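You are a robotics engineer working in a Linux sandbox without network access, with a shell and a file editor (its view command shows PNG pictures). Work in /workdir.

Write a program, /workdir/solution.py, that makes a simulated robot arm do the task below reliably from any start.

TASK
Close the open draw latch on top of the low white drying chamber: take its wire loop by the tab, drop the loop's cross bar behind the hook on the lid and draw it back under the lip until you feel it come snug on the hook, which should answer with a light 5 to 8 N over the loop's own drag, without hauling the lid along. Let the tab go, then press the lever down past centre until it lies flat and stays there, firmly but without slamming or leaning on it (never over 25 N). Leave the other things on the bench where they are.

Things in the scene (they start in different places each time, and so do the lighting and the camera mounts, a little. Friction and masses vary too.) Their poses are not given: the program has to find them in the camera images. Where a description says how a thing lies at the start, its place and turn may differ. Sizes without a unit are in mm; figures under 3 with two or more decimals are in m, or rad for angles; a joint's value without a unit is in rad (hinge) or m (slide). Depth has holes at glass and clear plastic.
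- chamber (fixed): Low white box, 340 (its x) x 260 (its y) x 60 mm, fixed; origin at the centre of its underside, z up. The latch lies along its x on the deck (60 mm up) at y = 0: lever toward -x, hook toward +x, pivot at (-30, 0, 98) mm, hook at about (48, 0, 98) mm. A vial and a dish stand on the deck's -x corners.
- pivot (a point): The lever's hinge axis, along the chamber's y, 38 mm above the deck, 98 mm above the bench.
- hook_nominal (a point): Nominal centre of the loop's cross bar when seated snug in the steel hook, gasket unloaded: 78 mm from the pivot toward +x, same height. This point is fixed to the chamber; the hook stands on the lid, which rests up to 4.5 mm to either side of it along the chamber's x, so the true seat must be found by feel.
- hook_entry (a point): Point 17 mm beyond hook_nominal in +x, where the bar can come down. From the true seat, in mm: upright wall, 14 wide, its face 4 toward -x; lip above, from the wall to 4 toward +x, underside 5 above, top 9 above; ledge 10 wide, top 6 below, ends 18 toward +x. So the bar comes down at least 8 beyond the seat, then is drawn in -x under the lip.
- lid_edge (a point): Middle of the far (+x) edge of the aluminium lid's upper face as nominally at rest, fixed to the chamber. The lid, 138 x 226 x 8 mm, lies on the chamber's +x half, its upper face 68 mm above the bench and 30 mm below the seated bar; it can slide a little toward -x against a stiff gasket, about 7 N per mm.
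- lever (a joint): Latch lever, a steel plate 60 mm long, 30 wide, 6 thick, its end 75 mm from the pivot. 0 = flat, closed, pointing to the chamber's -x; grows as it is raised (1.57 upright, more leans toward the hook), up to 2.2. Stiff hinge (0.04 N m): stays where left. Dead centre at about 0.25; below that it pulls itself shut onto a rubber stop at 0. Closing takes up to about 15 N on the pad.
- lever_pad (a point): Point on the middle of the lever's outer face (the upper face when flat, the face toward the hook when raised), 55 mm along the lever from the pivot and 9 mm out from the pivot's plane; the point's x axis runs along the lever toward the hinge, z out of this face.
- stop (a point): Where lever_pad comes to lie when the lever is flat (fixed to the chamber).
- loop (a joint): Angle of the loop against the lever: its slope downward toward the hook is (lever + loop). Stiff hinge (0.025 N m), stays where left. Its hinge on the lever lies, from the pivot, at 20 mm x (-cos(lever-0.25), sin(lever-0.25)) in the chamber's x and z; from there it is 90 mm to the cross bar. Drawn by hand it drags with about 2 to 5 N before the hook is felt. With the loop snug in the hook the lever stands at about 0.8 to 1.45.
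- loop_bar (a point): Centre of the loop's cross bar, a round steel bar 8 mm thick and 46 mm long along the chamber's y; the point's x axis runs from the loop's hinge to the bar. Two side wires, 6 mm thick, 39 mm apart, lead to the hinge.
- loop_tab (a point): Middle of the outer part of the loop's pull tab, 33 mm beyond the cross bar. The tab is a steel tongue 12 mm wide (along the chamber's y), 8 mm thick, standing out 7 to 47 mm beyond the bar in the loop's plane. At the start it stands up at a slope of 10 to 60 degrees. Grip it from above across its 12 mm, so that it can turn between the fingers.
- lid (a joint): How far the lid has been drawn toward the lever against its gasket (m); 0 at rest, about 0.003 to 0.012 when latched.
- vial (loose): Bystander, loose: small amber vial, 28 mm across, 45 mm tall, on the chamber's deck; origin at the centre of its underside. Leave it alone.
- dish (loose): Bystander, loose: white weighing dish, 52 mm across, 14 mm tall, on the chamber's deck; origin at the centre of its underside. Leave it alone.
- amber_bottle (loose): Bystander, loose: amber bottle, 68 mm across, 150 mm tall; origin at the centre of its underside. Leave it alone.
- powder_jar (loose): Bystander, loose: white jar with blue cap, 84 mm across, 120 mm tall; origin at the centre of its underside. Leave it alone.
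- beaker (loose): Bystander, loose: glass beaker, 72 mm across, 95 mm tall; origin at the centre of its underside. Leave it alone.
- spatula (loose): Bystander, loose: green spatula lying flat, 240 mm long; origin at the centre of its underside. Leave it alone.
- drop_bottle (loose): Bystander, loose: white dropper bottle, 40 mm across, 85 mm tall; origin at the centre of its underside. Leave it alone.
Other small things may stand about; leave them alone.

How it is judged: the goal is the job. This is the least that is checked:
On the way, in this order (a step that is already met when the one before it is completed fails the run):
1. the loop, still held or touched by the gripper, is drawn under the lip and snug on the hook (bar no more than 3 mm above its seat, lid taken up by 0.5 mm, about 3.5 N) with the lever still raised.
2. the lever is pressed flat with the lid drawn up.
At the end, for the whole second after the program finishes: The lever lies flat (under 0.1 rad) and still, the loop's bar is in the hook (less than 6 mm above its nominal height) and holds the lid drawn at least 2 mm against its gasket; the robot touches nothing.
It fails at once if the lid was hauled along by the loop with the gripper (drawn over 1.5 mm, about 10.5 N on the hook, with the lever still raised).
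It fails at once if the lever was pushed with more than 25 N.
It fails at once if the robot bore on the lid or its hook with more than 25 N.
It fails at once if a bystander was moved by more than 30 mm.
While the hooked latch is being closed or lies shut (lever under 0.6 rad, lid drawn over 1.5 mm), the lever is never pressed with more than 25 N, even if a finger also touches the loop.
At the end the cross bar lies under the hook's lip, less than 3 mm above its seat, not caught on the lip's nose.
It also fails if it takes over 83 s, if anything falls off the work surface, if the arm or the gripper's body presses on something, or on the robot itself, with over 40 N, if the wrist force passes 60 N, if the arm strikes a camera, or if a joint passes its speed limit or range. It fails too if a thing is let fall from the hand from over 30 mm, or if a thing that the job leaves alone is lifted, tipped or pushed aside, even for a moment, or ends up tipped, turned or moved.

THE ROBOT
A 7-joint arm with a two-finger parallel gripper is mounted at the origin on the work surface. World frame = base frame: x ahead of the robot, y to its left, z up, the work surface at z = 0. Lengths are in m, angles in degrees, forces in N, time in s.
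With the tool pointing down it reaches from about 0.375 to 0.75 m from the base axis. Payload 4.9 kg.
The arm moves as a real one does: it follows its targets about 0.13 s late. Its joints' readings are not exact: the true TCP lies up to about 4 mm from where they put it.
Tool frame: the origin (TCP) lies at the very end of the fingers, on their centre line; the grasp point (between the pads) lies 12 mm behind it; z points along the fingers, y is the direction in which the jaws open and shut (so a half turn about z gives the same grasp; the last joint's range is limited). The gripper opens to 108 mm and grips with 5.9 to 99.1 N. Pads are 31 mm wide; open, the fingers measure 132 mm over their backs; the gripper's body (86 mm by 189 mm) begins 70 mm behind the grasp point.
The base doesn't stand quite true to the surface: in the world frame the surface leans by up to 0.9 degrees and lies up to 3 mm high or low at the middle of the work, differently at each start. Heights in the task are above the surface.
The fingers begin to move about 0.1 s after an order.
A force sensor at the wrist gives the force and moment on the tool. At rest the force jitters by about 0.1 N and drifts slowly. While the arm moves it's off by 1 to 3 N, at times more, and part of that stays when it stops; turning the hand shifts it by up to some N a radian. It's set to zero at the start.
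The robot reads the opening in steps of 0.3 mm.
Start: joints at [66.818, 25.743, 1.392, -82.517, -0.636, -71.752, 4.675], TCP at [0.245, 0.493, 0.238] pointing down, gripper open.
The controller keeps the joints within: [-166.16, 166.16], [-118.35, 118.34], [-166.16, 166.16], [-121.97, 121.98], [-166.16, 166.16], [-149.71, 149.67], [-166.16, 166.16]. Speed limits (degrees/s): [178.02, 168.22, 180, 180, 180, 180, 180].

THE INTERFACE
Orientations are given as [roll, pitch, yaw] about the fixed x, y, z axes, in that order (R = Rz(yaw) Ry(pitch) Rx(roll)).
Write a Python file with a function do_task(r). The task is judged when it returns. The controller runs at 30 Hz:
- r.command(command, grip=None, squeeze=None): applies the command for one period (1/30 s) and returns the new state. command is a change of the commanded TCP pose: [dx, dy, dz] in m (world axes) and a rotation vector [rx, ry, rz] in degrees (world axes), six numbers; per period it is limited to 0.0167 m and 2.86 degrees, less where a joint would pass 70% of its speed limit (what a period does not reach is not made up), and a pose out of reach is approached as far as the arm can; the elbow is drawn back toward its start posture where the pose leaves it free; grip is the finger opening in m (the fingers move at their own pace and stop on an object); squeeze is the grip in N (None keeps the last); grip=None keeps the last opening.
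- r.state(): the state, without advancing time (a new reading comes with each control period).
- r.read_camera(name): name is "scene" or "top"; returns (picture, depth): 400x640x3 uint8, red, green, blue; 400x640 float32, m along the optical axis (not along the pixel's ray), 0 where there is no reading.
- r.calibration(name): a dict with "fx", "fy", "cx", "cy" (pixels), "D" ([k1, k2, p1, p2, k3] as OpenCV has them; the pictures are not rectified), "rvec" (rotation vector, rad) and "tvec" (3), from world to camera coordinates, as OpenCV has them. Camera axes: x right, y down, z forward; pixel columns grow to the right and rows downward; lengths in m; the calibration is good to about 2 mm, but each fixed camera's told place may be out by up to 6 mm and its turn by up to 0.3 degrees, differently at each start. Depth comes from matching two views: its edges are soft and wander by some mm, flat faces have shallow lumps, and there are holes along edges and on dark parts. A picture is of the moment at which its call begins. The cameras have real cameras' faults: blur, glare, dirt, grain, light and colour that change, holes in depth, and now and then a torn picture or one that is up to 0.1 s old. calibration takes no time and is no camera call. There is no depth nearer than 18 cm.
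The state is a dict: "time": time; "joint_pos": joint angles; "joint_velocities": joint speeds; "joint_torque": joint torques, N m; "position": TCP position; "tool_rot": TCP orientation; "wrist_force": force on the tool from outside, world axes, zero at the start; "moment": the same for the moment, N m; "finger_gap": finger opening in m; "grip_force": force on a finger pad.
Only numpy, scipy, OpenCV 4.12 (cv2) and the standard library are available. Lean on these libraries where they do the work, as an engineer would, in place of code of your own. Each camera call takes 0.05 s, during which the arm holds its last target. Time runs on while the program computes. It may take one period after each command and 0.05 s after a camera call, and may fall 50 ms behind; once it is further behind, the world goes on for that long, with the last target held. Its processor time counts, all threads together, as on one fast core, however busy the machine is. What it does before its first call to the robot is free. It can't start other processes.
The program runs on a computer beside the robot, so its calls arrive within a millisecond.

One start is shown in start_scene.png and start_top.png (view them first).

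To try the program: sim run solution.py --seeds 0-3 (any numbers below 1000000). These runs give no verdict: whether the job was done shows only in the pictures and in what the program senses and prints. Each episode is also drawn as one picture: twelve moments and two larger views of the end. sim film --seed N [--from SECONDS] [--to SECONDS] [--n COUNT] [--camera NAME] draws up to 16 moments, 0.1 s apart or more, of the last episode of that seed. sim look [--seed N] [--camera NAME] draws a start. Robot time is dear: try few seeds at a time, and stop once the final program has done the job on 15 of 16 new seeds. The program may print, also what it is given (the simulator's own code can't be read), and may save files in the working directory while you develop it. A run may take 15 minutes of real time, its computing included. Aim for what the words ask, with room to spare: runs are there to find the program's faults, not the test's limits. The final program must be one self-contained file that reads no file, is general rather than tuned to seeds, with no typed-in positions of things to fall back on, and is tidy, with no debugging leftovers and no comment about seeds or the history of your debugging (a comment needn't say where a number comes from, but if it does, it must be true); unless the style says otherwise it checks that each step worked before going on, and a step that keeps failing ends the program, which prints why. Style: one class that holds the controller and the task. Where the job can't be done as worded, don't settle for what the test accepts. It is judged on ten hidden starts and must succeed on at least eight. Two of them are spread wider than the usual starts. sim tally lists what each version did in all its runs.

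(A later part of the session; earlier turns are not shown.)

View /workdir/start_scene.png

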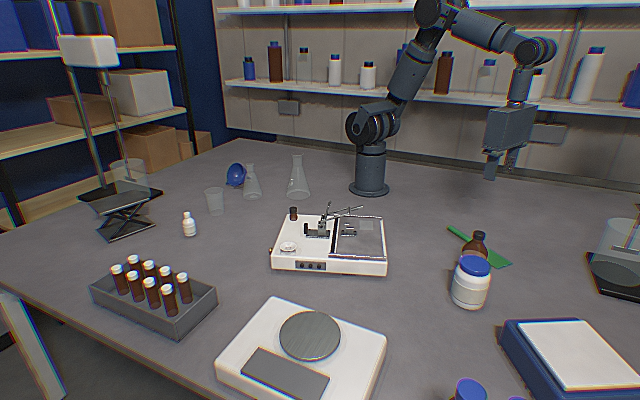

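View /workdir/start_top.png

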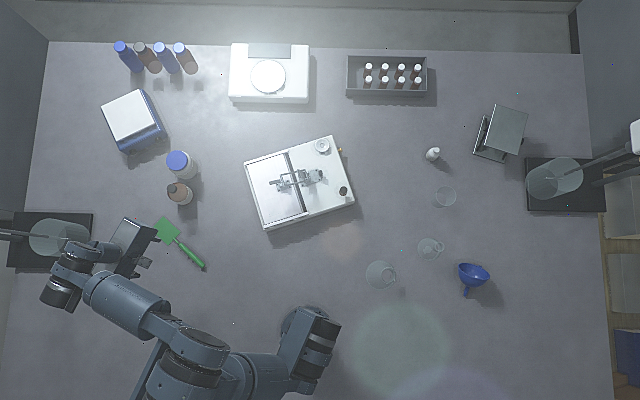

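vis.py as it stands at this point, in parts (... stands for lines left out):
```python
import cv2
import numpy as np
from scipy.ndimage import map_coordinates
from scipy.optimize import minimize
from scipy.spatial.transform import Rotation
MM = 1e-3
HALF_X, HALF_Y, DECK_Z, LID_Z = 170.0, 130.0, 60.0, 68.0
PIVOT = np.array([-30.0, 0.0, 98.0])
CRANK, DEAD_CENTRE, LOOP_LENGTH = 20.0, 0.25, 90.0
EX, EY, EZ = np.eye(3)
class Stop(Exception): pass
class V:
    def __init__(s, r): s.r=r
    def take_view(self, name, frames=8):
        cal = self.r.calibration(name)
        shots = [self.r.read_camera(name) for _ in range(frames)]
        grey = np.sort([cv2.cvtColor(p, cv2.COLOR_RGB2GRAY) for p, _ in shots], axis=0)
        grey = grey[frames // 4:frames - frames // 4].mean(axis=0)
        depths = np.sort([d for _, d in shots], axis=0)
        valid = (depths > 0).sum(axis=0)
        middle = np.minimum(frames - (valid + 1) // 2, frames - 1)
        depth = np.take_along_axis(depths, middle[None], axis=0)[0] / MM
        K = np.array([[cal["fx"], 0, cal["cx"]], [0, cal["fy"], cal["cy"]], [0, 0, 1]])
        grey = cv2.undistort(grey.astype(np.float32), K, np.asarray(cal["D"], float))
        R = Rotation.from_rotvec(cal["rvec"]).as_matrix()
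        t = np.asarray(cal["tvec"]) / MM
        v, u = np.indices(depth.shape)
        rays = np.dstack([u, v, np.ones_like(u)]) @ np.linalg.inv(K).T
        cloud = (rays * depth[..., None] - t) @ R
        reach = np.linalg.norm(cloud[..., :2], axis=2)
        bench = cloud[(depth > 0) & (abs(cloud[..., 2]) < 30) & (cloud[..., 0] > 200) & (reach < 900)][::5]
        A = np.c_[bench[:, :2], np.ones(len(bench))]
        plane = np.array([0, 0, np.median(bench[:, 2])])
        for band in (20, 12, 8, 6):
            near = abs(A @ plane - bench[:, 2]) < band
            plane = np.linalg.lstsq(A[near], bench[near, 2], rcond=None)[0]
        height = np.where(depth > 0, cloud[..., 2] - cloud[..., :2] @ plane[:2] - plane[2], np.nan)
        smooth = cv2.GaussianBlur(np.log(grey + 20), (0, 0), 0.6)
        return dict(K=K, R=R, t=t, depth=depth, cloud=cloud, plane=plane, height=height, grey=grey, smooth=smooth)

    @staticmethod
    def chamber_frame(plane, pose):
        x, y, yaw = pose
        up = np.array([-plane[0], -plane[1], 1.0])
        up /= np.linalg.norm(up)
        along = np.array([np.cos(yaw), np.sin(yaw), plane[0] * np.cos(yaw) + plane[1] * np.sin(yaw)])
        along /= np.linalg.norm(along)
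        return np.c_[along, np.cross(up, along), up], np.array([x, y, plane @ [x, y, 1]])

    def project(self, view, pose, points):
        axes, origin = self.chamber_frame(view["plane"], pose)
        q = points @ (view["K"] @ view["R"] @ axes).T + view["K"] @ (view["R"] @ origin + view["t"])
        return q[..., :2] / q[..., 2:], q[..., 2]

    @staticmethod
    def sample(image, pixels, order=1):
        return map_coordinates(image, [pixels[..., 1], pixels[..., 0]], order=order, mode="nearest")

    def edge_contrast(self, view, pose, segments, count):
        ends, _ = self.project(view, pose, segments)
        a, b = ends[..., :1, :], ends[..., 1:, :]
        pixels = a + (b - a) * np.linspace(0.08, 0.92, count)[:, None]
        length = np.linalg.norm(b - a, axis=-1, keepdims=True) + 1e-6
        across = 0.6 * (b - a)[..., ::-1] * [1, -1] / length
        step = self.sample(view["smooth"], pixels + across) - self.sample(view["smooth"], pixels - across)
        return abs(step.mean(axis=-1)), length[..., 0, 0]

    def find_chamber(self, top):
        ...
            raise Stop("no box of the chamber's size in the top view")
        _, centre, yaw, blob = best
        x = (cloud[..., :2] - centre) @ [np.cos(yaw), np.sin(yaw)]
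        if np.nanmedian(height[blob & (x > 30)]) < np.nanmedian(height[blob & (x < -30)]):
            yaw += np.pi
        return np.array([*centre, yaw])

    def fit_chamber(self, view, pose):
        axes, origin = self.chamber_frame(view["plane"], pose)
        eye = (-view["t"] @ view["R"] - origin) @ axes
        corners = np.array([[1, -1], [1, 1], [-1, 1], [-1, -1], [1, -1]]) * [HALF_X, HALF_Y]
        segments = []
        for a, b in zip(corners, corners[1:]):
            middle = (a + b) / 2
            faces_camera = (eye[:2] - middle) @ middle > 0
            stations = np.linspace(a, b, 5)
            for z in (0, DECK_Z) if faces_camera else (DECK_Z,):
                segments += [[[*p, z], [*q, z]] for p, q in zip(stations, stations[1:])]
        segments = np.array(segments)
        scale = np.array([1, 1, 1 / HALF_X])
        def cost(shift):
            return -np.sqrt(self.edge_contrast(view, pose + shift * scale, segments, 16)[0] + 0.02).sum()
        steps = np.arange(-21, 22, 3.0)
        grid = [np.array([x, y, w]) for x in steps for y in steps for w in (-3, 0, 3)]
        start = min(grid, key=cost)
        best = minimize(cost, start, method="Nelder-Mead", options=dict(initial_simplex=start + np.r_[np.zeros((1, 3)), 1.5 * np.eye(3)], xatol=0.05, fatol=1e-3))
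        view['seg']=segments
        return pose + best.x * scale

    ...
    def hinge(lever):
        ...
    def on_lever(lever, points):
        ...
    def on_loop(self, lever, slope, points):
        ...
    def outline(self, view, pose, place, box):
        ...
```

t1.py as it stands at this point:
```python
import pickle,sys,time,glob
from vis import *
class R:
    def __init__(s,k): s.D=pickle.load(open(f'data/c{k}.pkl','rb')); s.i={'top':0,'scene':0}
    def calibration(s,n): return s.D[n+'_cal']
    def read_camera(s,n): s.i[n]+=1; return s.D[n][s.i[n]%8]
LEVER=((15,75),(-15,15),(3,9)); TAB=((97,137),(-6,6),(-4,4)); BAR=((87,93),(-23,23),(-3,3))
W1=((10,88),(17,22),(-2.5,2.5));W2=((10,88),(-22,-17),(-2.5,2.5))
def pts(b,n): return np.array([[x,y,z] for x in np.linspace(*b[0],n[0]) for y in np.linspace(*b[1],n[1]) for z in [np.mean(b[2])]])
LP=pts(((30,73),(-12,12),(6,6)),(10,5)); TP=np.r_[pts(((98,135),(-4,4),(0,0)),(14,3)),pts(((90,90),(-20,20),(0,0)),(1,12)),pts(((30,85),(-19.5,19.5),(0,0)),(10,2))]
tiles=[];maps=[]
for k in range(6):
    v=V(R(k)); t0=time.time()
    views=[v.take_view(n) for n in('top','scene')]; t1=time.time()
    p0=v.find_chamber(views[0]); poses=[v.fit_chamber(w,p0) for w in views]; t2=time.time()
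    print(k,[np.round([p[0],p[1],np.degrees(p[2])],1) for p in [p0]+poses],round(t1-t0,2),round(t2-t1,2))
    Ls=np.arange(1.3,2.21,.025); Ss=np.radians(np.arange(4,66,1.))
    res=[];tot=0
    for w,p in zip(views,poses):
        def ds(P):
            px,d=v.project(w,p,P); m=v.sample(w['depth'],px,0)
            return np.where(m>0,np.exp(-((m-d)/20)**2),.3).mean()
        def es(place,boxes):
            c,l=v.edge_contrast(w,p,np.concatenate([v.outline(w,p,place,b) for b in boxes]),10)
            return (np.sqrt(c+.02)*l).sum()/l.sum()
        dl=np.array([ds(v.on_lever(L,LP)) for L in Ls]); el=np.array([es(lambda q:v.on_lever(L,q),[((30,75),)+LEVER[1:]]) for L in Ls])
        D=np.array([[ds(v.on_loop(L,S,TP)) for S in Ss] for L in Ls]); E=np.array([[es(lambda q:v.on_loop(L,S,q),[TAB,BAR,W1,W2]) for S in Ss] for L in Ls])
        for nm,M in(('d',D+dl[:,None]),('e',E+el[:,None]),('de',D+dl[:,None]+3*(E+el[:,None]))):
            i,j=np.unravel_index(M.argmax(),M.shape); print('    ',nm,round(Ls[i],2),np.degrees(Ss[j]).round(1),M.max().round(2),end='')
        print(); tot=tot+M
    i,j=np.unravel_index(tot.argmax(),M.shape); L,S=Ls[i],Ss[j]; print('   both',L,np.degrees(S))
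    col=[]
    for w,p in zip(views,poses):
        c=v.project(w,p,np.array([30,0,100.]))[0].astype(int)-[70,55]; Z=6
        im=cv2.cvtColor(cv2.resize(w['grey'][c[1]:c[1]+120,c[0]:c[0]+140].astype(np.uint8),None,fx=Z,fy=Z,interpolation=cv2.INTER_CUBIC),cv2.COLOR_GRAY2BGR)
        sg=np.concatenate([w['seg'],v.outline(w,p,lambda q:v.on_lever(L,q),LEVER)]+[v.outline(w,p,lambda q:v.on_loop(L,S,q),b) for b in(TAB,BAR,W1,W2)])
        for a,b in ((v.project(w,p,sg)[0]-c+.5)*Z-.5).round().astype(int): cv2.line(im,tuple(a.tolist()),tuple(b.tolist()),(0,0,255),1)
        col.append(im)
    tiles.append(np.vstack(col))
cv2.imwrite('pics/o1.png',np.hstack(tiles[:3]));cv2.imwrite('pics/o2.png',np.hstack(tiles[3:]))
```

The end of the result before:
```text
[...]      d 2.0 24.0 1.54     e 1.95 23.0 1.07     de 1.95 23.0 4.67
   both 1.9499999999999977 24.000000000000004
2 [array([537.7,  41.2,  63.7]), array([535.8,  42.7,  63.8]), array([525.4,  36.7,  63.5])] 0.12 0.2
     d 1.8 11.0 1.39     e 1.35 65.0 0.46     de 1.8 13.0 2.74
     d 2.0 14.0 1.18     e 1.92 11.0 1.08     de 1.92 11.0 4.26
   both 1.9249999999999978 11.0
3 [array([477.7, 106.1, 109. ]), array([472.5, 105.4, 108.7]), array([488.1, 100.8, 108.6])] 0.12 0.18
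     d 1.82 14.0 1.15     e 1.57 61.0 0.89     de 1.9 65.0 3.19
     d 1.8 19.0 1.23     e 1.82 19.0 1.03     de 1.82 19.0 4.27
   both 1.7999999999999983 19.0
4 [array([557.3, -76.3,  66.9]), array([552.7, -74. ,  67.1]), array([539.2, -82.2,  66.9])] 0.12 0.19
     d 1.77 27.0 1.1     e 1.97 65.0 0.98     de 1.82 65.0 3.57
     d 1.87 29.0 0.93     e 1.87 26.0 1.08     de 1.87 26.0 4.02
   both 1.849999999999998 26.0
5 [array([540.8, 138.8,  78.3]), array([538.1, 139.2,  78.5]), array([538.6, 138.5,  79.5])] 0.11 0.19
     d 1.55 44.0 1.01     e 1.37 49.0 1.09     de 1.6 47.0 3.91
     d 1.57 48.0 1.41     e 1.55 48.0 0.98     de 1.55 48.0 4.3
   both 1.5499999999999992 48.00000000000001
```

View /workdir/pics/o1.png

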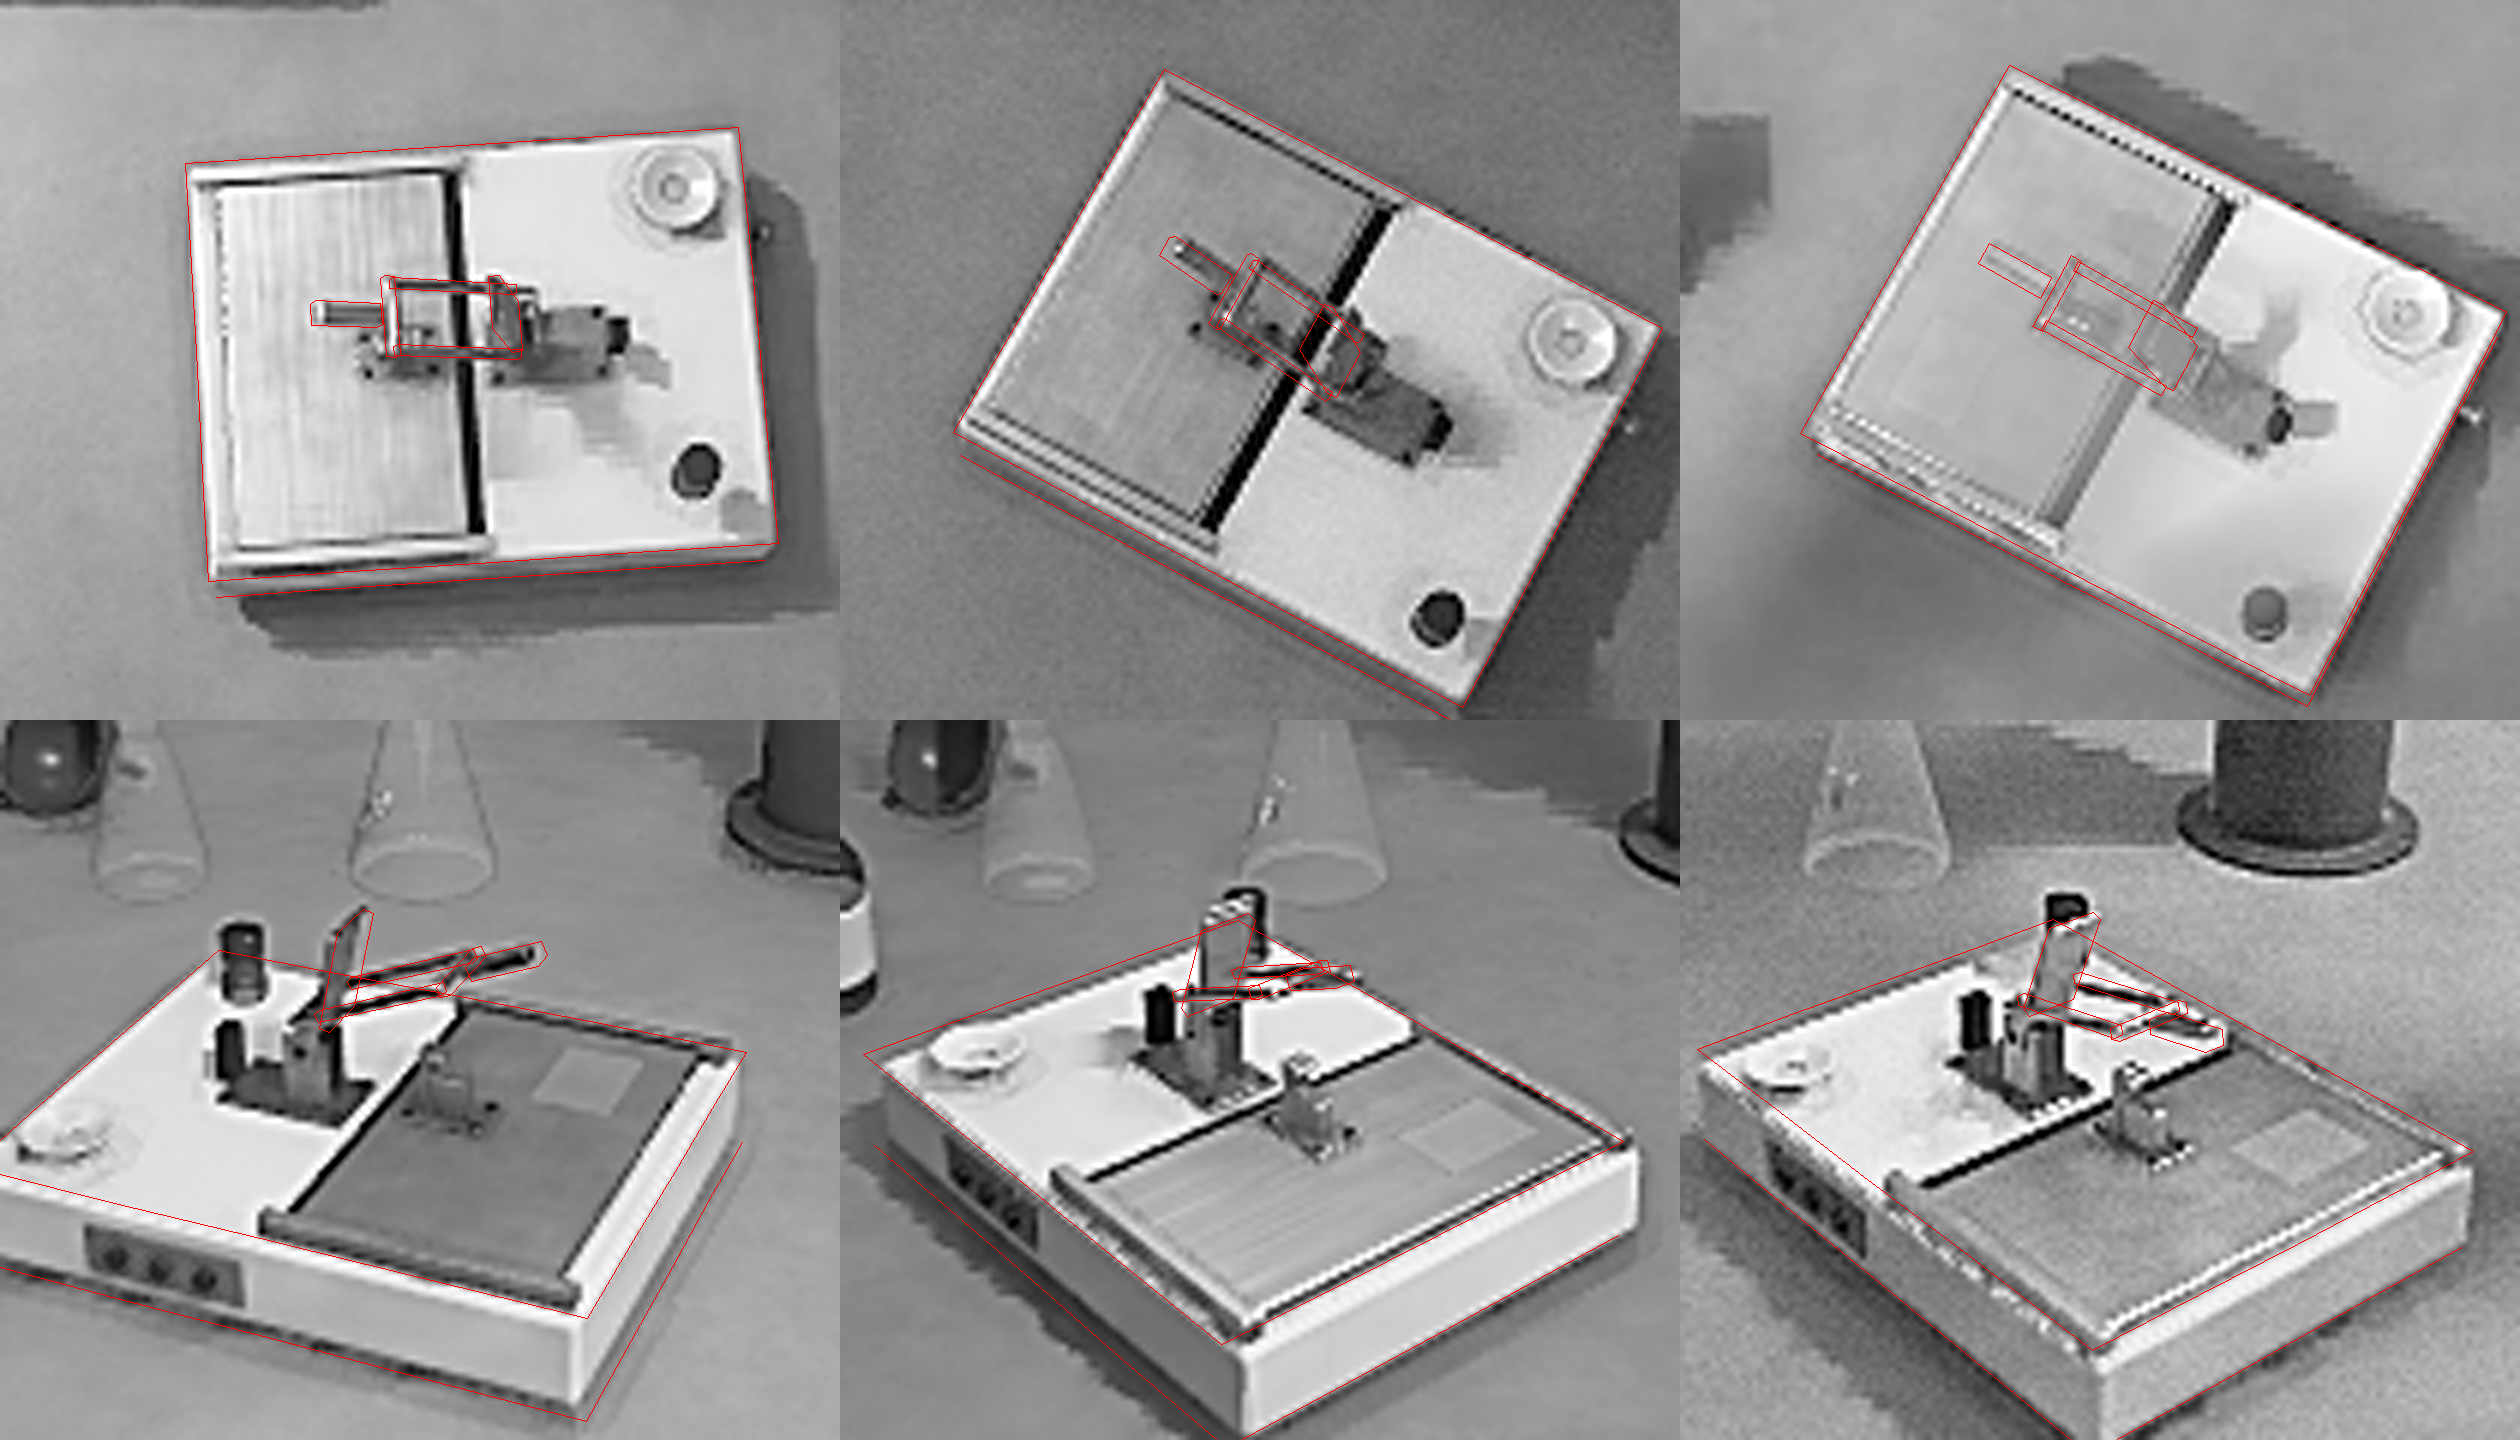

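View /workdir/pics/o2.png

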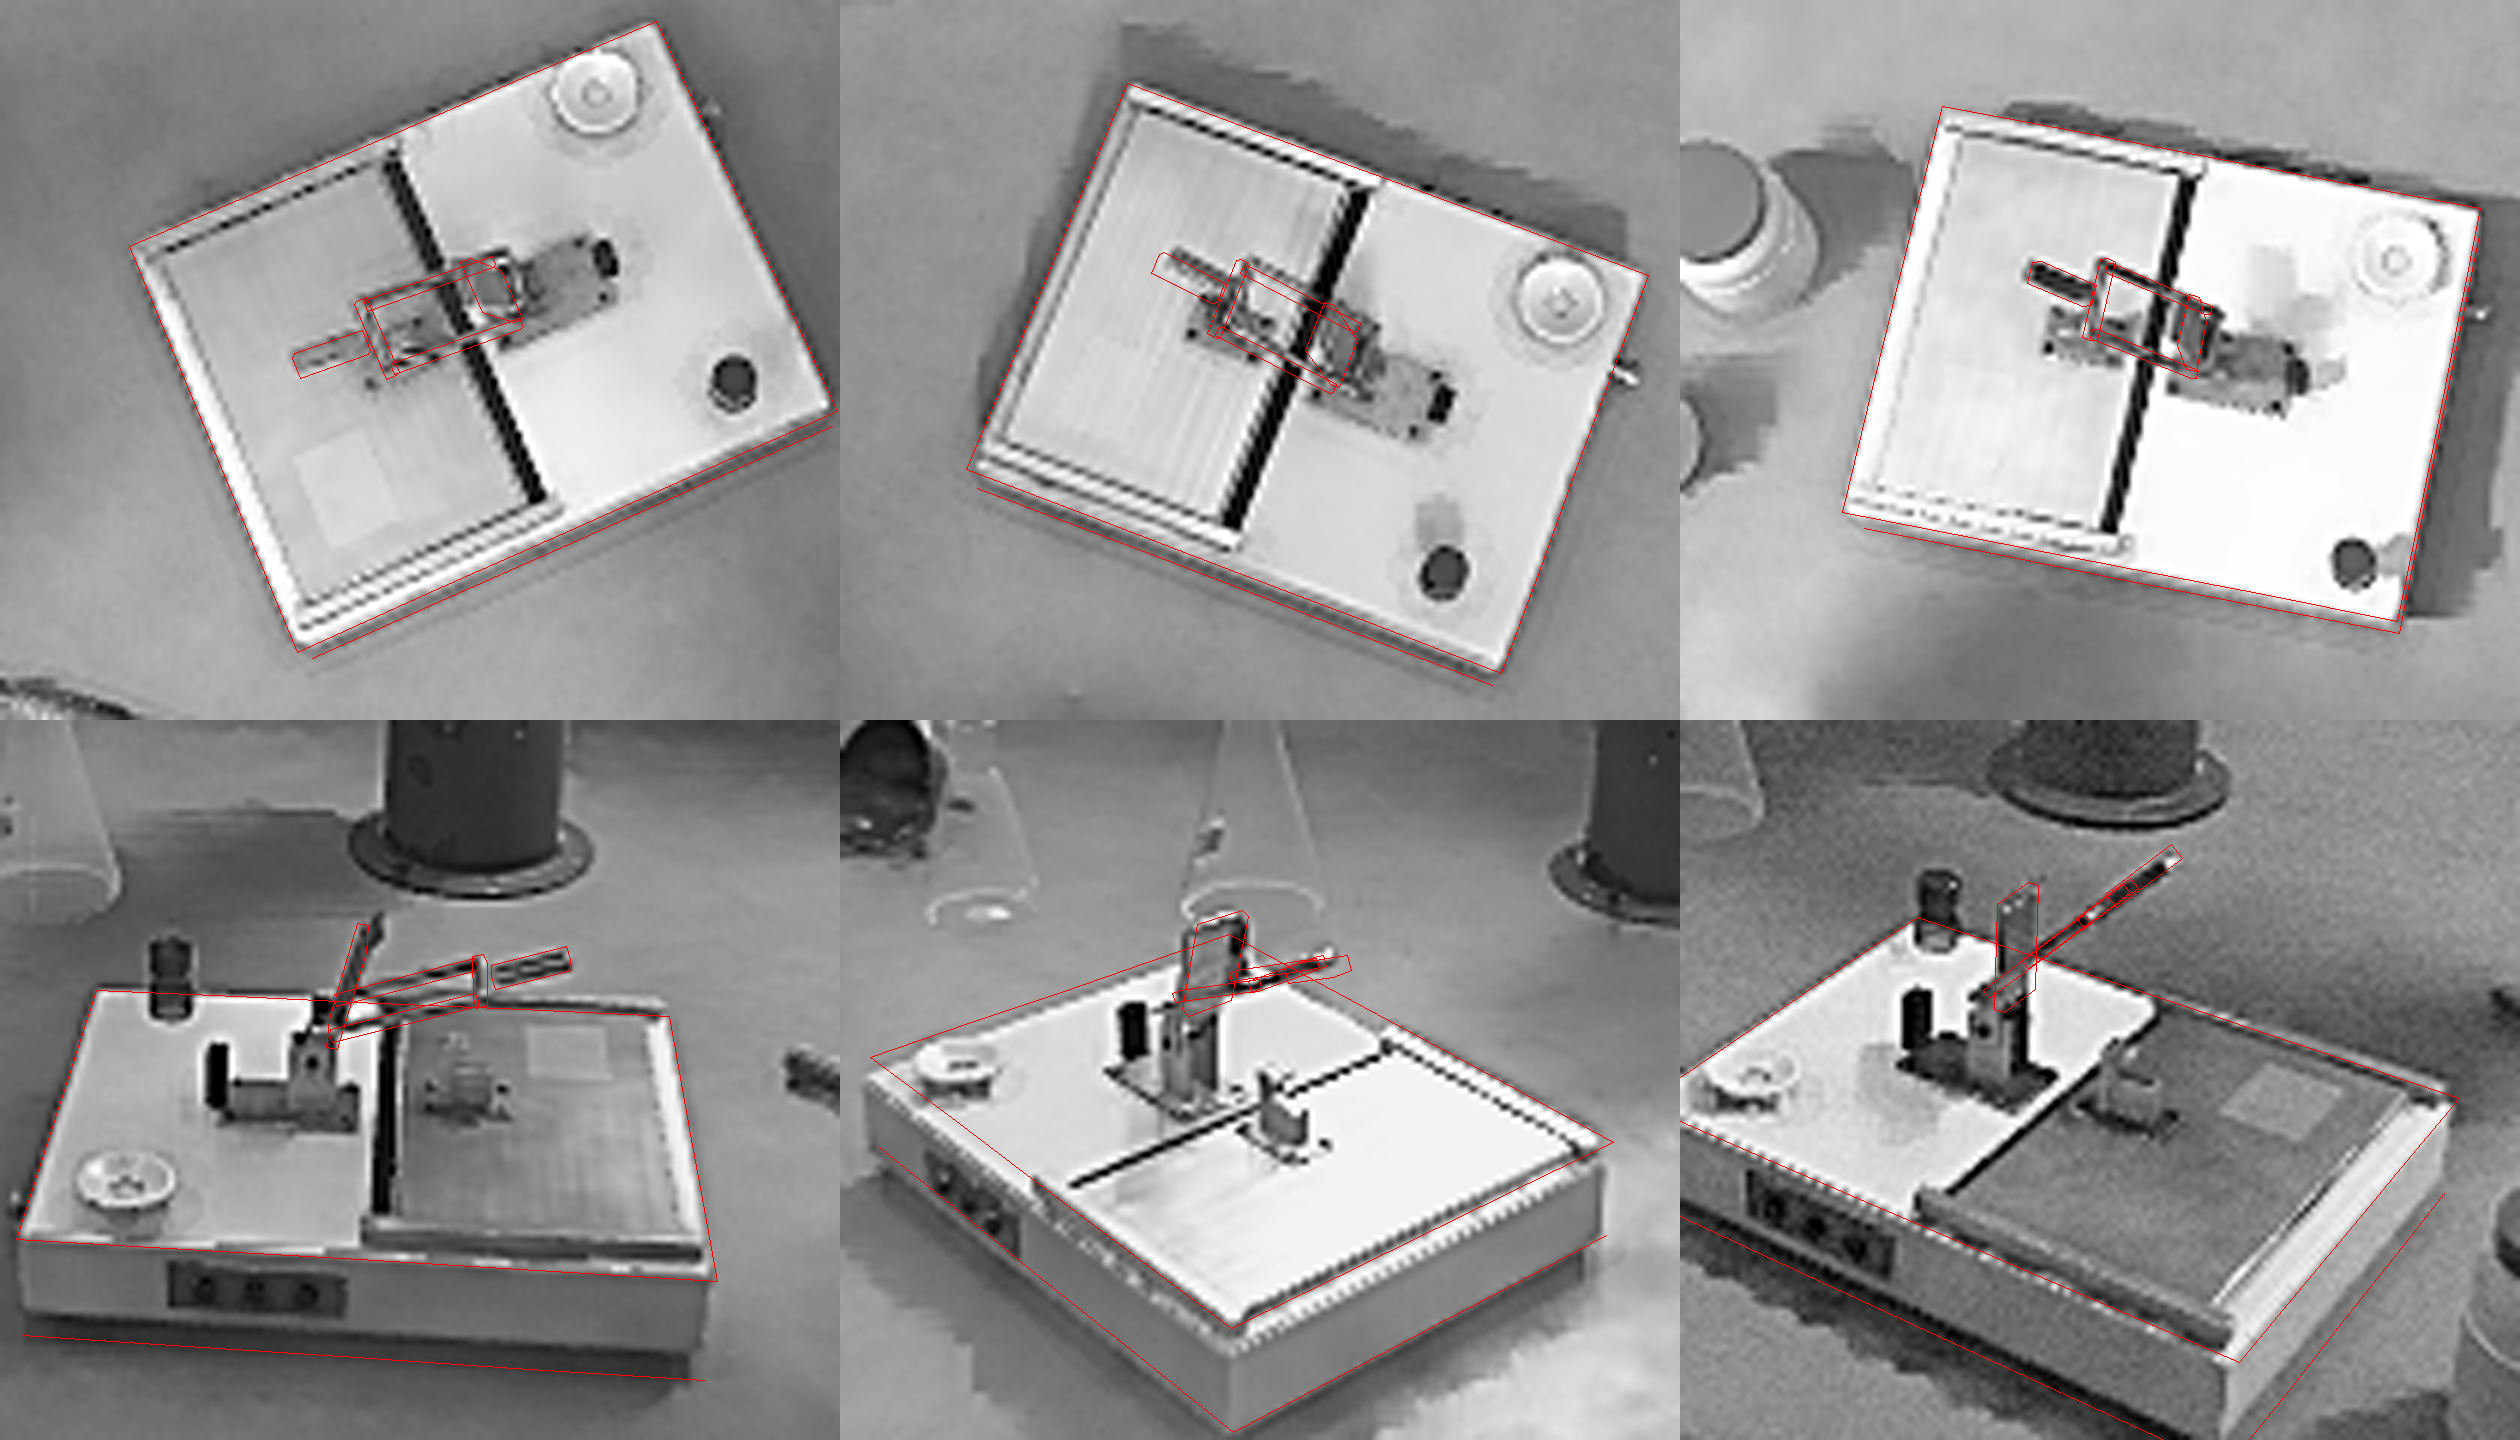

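```bash
cd /workdir; python3 - <<'E'
s=open('vis.py').read()
a=s.index("    def fit_chamber"); b=s.index("    @staticmethod\n    def hinge")
s=s[:a]+'''    def fit_chamber(self, view, pose, from_above):
        x, y, z = HALF_X - 1.5, HALF_Y - 1.5, DECK_Z - 1.5
        rims = [((-5, y), (10 - x, y)), ((-x, y - 10), (-x, 10 - y)), ((10 - x, -y), (-5, -y))]
        if from_above:
            rims.append(((x, 10 - y), (x, y - 10)))
        stations = [np.linspace((*a, z), (*b, z), 5) for a, b in rims]
        segments = np.array([pair for s in stations for pair in zip(s, s[1:])])
        scale = np.array([1, 1, from_above / HALF_X])
        def cost(shift):
            step, _ = self.edge_contrast(view, pose + shift * scale, segments, 16)
            return -np.tanh(step / 40).sum()
        steps = np.arange(-20, 21, 2.0)
        grid = [np.array([x, y, 0]) for x in steps for y in steps]
        start = min(grid, key=cost)
        best = minimize(cost, start, method="Nelder-Mead", options=dict(initial_simplex=start + np.r_[np.zeros((1, 3)), 1.5 * np.eye(3)], xatol=0.05, fatol=1e-3))
        view['seg']=segments; print('  fit',best.fun/len(segments))
        return pose + best.x * scale

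'''+s[b:]
s=s.replace("np.log(grey + 20), (0, 0), 0.6","grey, (0, 0), 0.6").replace("return abs(step.mean(axis=-1))","return step.mean(axis=-1)")
open('vis.py','w').write(s)
s=open('t1.py').read()
s=s.replace("poses=[v.fit_chamber(w,p0) for w in views]","p1=v.fit_chamber(views[0],p0,True); poses=[p1,v.fit_chamber(views[1],p1,False)]").replace("np.sqrt(c+.02)","np.tanh(abs(c)/40)").replace("3*(E+el","1.5*(E+el")
open('t1.py','w').write(s)
E
python3 t1.py
```

View /workdir/pics/o1.png

View /workdir/pics/o2.png

```text
  fit -0.906177818775177
  fit -0.7417037487030029
0 [array([585. , -81.2,  94.5]), array([584.1, -79.8,  94.8]), array([587.1, -76.4,  94.8])] 0.16 0.12
     d 1.77 23.0 1.25     e 1.8 24.0 1.2     de 1.8 23.0 3.03
     d 1.8 25.0 1.47     e 1.8 25.0 1.42     de 1.8 25.0 3.6
   both 1.7999999999999983 24.000000000000004
  fit -0.9181421399116516
  fit -0.7621796925862631
1 [array([574.7, -84.1,  68.2]), array([574.8, -81.1,  68. ]), array([565.6, -84.3,  68. ])] 0.16 0.12
     d 1.67 22.0 1.26     e 1.72 65.0 0.94     de 1.72 24.0 2.47
     d 1.75 25.0 1.64     e 1.72 24.0 1.11     de 1.77 25.0 3.24
   both 1.7249999999999985 24.000000000000004
  fit -0.8449095487594604
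  fit -0.6940074761708578
2 [array([537.7,  41.2,  63.7]), array([534.1,  43.4,  64. ]), array([535.4,  43. ,  64. ])] 0.12 0.13
     d 1.8 10.0 1.28     e 1.52 31.0 0.34     de 1.8 11.0 1.61
     d 1.85 16.0 1.46     e 1.85 15.0 1.37     de 1.85 15.0 3.5
   both 1.8249999999999982 14.999999999999998
  fit -0.9113357067108154
  fit -0.7928919792175293
3 [array([477.7, 106.1, 109. ]), array([474. , 106.2, 109. ]), array([485.9,  99.7, 109. ])] 0.12 0.13
     d 1.82 16.0 1.27     e 1.9 65.0 0.84     de 1.8 18.0 2.11
     d 1.8 18.0 1.3     e 1.85 18.0 1.24     de 1.82 18.0 3.07
   both 1.8249999999999982 18.0
  fit -0.8680504560470581
  fit -0.7244117259979248
4 [array([557.3, -76.3,  66.9]), array([555.3, -75. ,  67.2]), array([554.9, -78.5,  67.2])] 0.11 0.13
     d 1.8 27.0 1.24     e 1.5 65.0 0.99     de 1.8 29.0 2.3
     d 1.8 31.0 1.44     e 1.77 29.0 1.37     de 1.77 30.0 3.28
   both 1.7749999999999984 29.999999999999996
  fit -0.9076501727104187
  fit -0.899872620900472
5 [array([540.8, 138.8,  78.3]), array([537.2, 139.9,  78.4]), array([540.4, 135.9,  78.4])] 0.13 0.12
     d 1.55 47.0 0.94     e 1.35 50.0 1.29     de 1.6 48.0 2.55
     d 1.57 47.0 1.5     e 1.6 47.0 1.1     de 1.57 47.0 3.14
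   both 1.574999999999999 47.0
```

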